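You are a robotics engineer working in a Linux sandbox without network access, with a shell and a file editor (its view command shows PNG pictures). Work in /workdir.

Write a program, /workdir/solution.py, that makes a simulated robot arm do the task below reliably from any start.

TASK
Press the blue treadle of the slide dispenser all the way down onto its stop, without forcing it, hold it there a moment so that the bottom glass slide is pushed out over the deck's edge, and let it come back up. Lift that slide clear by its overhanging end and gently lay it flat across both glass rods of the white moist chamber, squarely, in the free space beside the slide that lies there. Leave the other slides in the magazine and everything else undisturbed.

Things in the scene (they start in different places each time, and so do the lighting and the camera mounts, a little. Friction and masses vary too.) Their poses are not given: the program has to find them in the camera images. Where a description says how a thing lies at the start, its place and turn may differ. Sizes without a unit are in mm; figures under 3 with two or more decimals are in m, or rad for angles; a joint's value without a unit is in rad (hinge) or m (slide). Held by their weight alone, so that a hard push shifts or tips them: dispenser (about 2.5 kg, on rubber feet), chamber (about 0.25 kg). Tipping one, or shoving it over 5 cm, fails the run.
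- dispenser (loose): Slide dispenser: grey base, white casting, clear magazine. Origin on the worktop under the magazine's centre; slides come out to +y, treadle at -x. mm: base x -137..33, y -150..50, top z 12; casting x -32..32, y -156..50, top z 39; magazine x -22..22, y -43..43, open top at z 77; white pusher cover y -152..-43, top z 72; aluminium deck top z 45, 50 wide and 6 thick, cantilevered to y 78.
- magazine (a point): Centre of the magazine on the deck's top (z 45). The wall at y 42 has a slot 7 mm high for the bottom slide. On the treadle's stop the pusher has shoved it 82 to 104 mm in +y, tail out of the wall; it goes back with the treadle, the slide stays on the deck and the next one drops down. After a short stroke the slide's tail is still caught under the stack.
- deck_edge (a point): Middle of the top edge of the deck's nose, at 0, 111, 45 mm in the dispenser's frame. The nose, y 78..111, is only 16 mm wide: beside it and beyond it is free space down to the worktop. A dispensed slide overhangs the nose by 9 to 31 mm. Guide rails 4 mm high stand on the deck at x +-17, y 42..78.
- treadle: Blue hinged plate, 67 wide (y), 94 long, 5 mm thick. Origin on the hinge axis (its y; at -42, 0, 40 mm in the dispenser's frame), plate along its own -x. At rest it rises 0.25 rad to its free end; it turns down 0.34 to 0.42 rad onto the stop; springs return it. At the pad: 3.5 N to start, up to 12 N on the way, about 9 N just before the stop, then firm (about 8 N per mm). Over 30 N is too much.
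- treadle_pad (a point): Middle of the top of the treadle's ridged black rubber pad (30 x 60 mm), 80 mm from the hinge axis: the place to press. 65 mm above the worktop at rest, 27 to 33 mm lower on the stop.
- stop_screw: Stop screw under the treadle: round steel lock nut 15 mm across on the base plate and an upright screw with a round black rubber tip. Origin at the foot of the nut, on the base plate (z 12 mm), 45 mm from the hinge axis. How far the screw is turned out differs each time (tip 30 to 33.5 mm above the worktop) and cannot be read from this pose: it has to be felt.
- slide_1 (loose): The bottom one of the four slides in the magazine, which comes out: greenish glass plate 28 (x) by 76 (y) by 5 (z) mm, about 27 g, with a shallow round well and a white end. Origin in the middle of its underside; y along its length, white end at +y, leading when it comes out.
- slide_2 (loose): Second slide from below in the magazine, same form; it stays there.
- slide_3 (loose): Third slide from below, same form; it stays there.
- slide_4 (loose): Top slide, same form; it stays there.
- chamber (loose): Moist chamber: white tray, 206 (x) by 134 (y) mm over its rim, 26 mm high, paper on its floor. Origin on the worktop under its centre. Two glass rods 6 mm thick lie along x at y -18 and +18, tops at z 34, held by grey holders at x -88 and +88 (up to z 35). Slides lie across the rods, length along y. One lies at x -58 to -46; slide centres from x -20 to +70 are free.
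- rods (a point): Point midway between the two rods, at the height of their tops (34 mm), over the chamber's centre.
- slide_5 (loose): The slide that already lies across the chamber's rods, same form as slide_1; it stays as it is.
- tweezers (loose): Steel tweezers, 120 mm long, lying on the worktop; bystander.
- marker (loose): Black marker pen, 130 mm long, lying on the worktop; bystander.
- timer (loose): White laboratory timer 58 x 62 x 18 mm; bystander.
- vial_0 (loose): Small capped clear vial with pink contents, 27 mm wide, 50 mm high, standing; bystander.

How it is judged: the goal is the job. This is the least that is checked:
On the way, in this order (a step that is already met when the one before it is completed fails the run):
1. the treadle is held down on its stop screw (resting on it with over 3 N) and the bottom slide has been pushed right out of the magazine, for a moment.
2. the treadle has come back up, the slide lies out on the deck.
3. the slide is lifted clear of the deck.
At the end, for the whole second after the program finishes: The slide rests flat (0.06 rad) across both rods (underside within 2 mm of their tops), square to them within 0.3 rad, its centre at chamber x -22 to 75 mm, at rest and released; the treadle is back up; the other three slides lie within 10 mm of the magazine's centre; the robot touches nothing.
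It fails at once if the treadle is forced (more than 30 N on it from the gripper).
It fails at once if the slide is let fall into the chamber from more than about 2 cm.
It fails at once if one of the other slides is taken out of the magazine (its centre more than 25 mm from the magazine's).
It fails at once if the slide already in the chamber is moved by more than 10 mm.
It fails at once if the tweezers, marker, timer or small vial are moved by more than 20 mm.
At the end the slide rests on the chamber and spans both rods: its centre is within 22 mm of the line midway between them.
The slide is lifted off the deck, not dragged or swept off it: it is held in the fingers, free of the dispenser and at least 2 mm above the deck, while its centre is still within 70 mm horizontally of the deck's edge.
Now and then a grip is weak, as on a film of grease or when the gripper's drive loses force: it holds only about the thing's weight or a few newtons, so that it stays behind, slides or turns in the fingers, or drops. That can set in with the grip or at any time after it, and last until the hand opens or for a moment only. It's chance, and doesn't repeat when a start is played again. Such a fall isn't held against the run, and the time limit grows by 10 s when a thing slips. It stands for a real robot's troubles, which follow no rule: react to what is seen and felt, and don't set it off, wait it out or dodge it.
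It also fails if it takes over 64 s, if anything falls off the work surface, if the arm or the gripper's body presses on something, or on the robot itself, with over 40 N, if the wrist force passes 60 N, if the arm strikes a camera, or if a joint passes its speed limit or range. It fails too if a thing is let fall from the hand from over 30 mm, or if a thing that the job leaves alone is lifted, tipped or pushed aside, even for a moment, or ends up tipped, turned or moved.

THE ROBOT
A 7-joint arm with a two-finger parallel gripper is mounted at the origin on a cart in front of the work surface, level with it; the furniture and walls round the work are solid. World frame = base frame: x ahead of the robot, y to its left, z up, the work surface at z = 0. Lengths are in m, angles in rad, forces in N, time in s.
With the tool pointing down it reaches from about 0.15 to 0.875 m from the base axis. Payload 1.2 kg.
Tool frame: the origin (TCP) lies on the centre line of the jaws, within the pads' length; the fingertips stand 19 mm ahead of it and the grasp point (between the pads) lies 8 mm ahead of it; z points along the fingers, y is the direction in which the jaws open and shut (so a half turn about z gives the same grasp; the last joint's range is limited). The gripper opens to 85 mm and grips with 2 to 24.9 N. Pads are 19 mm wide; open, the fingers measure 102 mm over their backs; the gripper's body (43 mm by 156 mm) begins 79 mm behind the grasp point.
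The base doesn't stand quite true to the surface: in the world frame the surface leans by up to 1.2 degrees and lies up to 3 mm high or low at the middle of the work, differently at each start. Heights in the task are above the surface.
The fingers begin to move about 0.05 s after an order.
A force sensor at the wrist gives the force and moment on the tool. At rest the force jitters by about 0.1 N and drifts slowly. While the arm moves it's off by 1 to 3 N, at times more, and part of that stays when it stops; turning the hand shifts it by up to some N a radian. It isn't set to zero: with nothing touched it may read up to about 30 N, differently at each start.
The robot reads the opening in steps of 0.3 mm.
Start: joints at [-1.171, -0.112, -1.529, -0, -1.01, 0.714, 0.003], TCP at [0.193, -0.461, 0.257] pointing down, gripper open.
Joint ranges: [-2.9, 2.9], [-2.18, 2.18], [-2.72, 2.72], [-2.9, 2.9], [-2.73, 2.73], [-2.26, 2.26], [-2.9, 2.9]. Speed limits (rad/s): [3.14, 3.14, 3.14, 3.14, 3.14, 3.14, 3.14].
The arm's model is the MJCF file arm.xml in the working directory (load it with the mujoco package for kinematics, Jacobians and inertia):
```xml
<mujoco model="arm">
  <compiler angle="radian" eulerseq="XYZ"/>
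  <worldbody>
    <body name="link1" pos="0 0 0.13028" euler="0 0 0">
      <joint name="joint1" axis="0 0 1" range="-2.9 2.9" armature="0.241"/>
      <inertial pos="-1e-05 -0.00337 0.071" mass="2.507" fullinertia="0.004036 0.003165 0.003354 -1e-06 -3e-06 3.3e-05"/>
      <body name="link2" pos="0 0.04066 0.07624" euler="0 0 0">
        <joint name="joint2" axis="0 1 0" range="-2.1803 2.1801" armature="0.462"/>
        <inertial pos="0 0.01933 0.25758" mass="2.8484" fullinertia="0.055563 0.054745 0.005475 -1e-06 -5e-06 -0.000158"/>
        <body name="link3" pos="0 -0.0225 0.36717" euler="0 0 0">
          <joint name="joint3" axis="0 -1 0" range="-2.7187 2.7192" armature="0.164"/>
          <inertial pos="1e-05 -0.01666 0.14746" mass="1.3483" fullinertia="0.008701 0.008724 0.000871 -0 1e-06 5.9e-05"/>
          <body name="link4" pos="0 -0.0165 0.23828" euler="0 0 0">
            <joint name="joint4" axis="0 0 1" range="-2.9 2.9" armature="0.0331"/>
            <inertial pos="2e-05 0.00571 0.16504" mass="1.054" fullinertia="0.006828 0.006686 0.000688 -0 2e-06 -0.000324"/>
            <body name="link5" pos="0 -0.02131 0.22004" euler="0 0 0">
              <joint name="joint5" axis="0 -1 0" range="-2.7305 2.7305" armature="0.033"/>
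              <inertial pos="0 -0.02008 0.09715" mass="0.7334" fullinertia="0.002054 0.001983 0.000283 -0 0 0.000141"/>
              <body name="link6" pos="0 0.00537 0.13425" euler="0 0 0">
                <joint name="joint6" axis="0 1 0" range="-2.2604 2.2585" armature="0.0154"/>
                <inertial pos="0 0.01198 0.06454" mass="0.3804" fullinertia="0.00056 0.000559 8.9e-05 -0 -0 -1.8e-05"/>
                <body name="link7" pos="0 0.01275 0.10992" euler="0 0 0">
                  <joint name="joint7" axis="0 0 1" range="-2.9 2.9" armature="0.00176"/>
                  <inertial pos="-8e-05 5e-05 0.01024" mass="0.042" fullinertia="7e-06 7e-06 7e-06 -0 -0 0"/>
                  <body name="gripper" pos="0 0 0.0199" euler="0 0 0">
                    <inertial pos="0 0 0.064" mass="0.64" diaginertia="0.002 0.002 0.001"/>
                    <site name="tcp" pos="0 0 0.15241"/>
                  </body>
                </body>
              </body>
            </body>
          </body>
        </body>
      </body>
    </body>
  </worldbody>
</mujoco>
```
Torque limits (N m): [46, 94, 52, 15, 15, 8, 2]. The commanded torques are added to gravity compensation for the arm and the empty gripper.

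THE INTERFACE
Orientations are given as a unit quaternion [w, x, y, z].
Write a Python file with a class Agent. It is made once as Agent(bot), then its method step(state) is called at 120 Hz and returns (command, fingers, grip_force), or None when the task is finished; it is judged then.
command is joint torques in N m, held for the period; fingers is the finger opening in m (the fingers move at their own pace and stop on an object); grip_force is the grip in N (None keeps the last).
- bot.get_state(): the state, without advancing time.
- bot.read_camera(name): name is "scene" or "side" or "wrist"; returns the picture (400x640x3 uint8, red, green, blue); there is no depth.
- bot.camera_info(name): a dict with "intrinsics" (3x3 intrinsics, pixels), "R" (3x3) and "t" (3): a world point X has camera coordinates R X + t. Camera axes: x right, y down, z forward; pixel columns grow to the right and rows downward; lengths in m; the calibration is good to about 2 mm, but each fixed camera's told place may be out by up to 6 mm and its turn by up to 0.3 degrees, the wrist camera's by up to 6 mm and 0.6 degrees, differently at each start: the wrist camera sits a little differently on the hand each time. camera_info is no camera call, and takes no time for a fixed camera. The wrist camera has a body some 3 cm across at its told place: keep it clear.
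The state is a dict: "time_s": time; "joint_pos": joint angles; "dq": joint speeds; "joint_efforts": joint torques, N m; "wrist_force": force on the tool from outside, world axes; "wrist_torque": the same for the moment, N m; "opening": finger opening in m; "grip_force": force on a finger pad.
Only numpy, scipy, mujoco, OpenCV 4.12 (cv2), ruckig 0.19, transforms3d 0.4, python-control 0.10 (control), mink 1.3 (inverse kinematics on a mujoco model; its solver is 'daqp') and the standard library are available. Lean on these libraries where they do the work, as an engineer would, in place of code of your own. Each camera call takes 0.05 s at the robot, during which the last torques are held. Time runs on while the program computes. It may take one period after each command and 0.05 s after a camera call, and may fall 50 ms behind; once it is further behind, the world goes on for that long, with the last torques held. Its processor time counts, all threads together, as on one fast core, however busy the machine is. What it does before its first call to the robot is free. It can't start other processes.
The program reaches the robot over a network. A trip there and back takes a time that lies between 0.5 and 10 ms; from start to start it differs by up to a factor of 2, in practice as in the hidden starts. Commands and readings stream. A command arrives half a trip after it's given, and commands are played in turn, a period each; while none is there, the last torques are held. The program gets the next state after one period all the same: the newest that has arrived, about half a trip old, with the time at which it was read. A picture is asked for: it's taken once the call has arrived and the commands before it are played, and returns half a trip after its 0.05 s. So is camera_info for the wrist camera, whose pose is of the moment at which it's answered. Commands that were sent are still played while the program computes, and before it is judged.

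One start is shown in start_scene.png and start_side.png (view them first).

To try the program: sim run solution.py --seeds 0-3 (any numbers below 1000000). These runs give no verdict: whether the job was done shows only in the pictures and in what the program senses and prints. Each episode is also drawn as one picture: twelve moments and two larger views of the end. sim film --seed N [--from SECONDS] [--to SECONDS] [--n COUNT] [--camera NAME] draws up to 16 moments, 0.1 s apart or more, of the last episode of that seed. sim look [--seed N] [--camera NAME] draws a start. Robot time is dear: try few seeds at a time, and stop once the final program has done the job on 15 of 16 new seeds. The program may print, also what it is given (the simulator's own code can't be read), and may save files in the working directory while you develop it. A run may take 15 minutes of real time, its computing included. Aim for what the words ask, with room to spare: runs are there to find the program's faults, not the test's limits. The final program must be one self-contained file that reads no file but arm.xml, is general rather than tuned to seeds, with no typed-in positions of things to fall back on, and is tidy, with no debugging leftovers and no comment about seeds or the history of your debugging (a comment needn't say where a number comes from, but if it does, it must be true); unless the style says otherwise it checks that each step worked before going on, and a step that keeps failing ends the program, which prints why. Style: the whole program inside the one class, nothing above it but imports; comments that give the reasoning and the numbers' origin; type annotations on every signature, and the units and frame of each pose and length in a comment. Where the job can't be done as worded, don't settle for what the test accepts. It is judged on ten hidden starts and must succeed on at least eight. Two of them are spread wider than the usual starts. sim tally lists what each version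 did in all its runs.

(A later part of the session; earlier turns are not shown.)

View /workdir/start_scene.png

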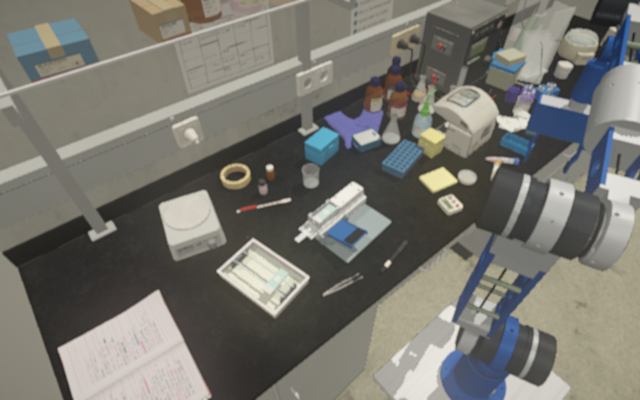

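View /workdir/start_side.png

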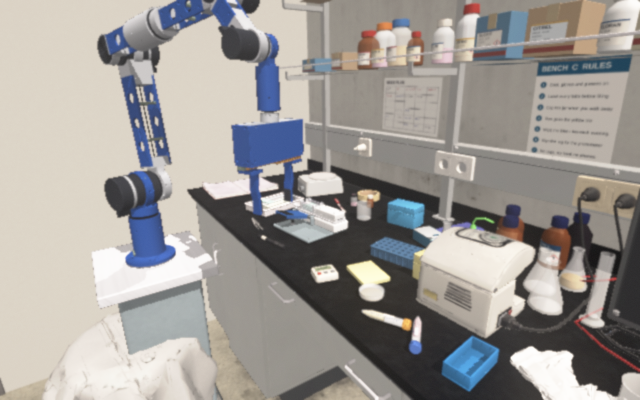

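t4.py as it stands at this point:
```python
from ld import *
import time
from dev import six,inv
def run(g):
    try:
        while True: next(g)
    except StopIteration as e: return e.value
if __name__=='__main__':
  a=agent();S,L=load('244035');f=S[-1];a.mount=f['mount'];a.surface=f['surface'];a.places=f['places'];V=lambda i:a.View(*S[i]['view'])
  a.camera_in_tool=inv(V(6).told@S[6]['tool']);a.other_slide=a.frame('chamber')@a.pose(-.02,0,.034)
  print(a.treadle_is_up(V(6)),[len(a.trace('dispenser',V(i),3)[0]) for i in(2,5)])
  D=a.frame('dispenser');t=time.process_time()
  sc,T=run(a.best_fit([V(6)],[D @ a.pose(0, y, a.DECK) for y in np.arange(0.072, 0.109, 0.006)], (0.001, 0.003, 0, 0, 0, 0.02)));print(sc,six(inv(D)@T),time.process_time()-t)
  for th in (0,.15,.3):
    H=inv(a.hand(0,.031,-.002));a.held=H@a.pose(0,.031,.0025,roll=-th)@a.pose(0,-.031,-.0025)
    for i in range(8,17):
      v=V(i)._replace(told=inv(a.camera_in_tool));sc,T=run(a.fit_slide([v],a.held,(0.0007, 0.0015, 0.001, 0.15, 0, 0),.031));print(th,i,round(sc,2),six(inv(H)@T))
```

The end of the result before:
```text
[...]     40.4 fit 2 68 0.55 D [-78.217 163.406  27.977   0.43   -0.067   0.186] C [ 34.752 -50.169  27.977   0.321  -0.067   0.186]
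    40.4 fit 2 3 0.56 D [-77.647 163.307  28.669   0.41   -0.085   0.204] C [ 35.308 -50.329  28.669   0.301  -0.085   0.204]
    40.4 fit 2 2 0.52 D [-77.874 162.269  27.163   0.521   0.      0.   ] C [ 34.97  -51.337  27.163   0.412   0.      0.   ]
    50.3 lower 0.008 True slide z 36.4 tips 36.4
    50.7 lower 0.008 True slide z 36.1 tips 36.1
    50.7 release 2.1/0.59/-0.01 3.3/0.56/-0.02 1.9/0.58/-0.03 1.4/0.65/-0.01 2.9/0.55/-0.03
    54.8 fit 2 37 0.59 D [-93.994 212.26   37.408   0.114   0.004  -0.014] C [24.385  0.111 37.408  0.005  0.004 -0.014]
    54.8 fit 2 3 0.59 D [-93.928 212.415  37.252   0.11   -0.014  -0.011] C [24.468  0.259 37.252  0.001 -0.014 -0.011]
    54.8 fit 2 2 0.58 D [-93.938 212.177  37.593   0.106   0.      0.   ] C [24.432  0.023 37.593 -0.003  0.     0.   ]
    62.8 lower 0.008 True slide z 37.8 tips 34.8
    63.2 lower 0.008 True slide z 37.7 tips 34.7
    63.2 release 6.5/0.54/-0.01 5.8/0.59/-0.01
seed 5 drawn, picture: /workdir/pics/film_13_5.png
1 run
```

```bash
cd /workdir; python ld.py 51563_19698
```

View /workdir/m.png

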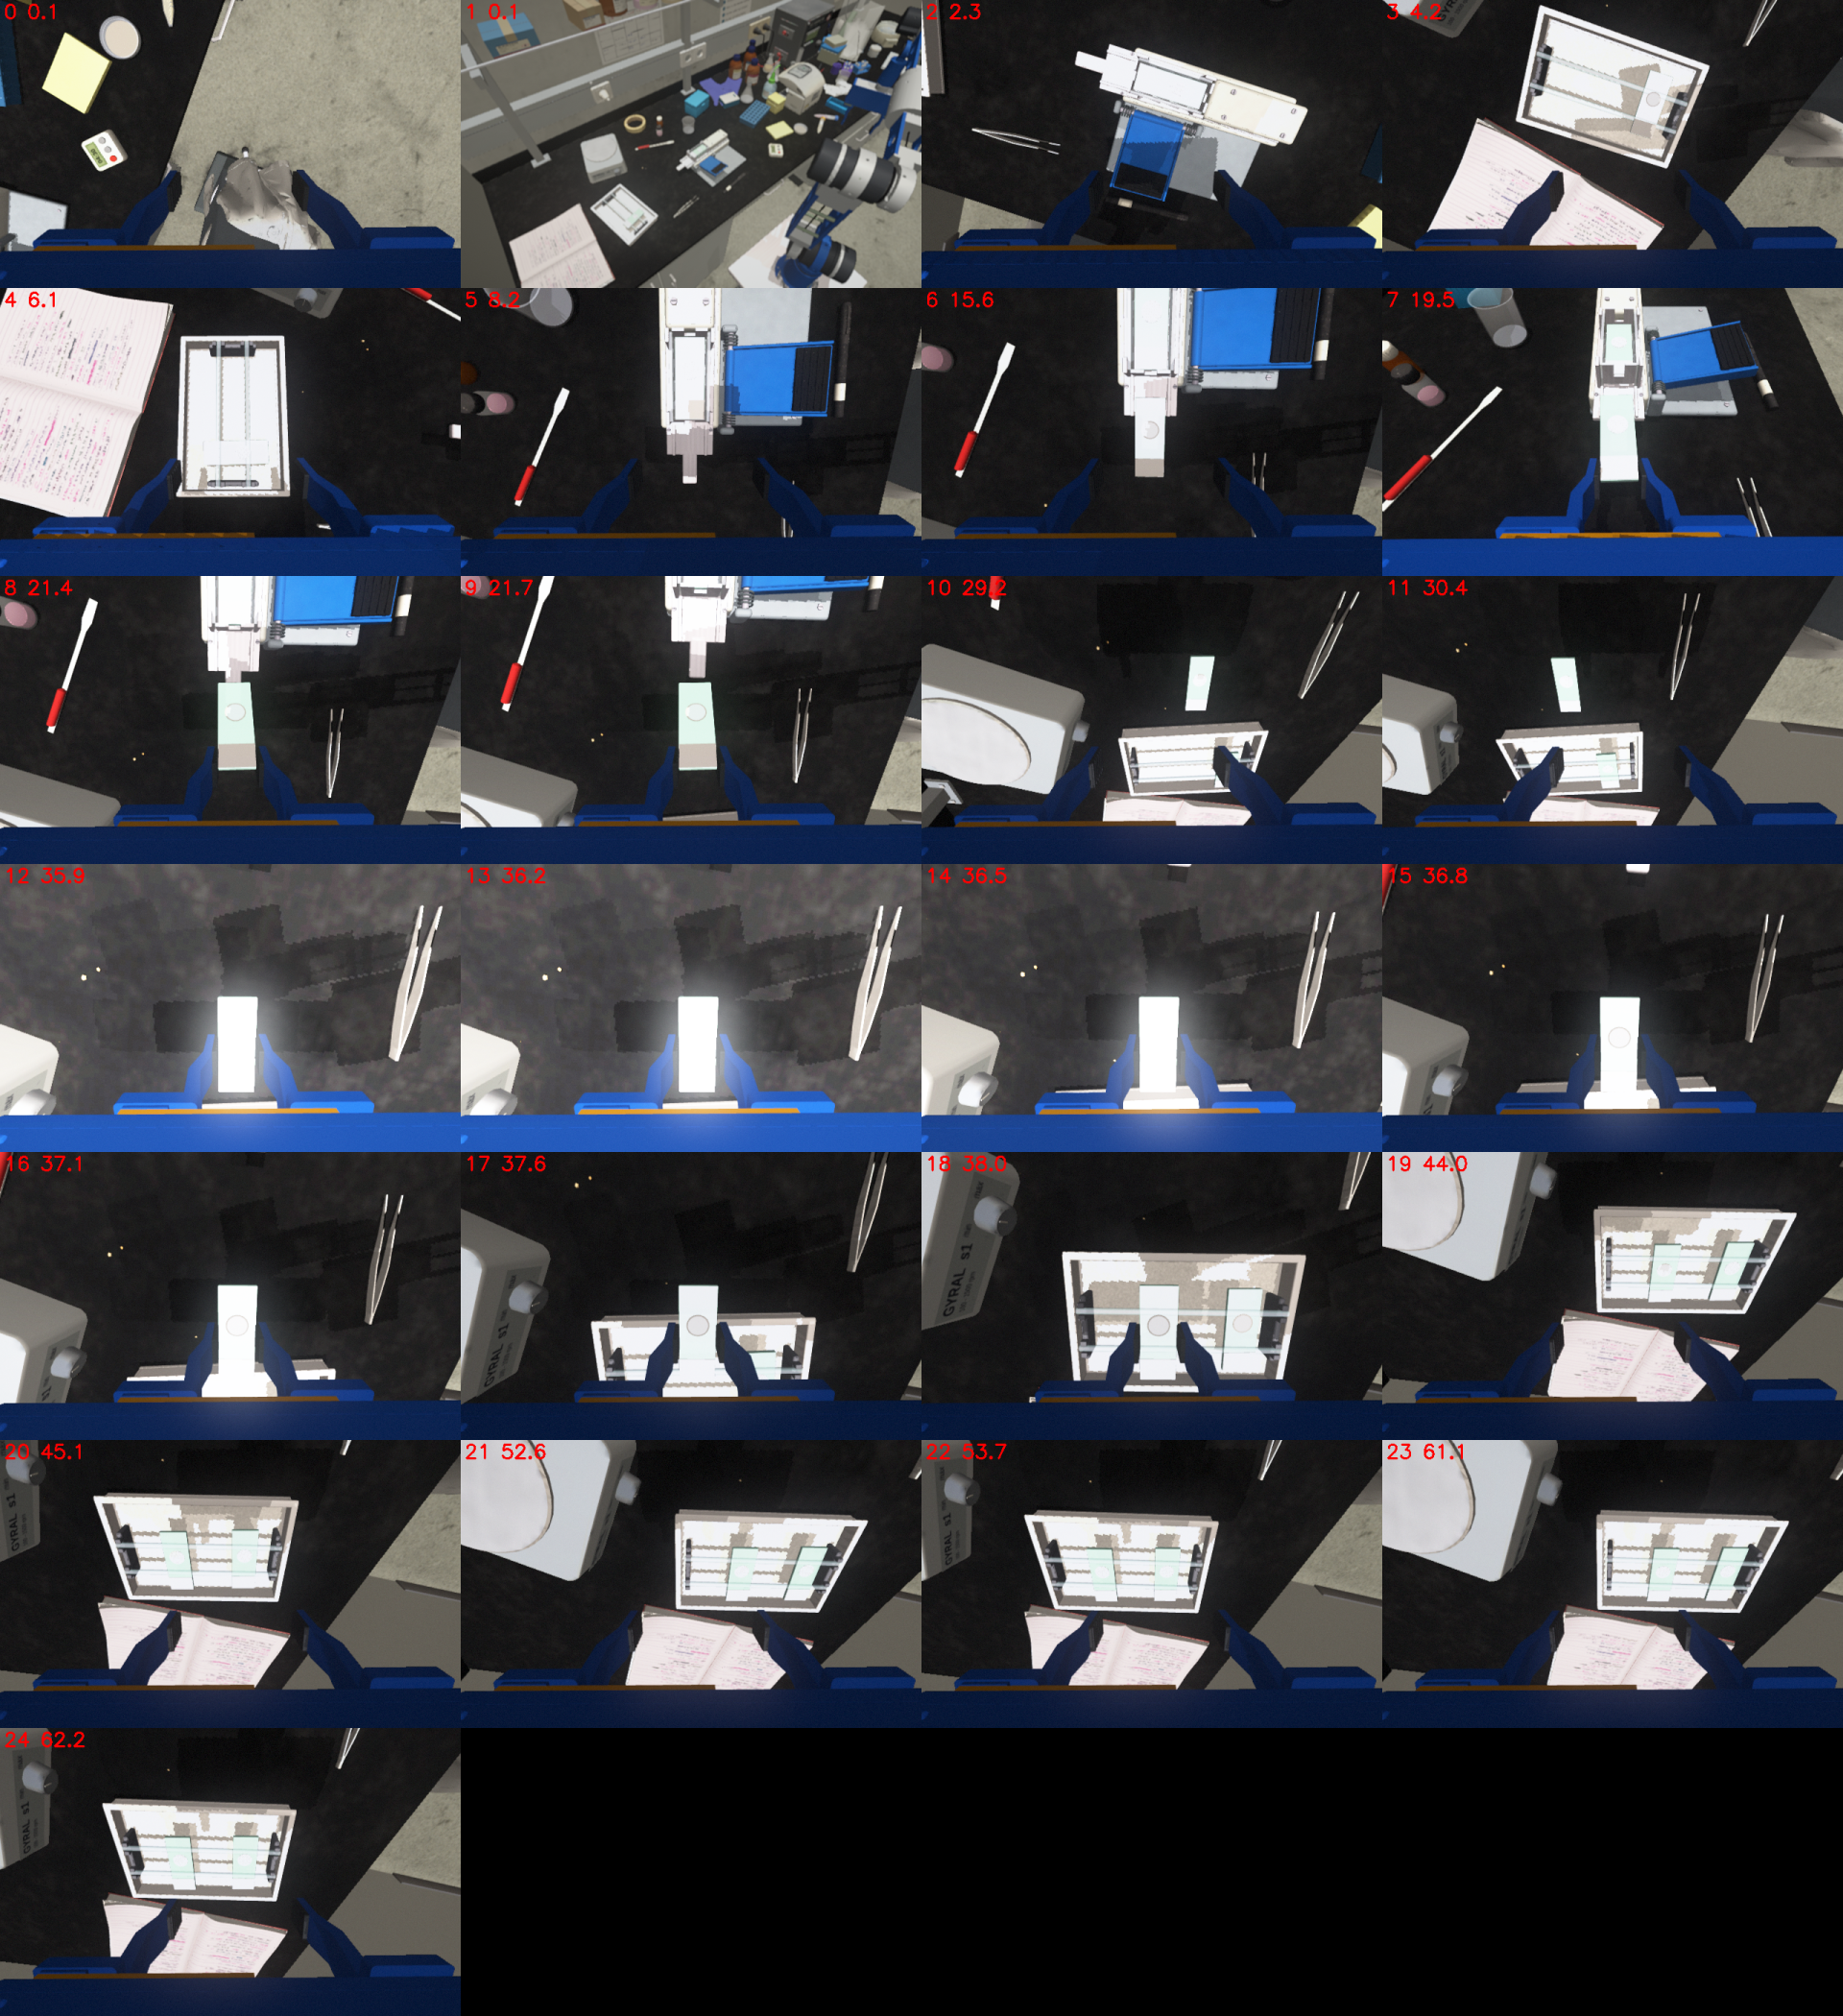

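```bash
cd /workdir; cat > t9.py <<'E'
from t4 import *
def setup(tag):
    a=agent();S,L=load(tag);f=S[-1];a.mount=f['mount'];a.surface=f['surface'];a.places=f['places'];return a,S
if __name__=='__main__':
  o=[]
  for tag,idx,p in (('51563_19698',(10,11),(-11,-134,0,-.063)),('51563_19698',(19,20),(24.8,0,34,0.02)),('33250_20154',None,(24.4,1.5,34,0))):
    a,S=setup(tag)
    if idx is None: idx=[i for i,s in enumerate(S) if 53<s['t']<55]
    T=a.frame('chamber')@a.pose(*np.array(p[:3])/1e3,p[3]);V=[a.View(*S[i]['view']) for i in idx];C=[a.cues(v) for v in V]
    sc,T=a.best_fit(C,[T],(.001,.002,0,0,0,.02));print(sc,six(inv(a.frame('chamber'))@T))
    for v,c in zip(V,C):
        u=a.project(v,T[None,:3,3])[0].astype(int)-(35,50)
        for im in (v.image,np.dstack([np.clip(c.image[...,0]*150,0,255)]*3).astype(np.uint8)):
            im=cv2.resize(im[u[1]:u[1]+100,u[0]:u[0]+70],None,fx=7,fy=7,interpolation=cv2.INTER_NEAREST)
            for z,col in((1,(255,0,0)),(0,(0,0,255))):
                for q in a.project(v,a.apply(T,a.outline[0][(a.outline[3]>0)|(z>0)]*(1,1,z))):cv2.circle(im,tuple(((q-u+.5)*7).astype(int).tolist()),2,col,-1)
            o.append(im)
  mont(o,4,1)
E
python t9.py
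```

View /workdir/m.png

```text
0.583509878248887 [ -11.006 -131.323   -0.      -0.063    0.       0.   ]
0.5073105173469554 [24.394  2.868 34.     0.025  0.     0.   ]
0.5050497295665435 [24.578  2.181 34.     0.009  0.     0.   ]
```

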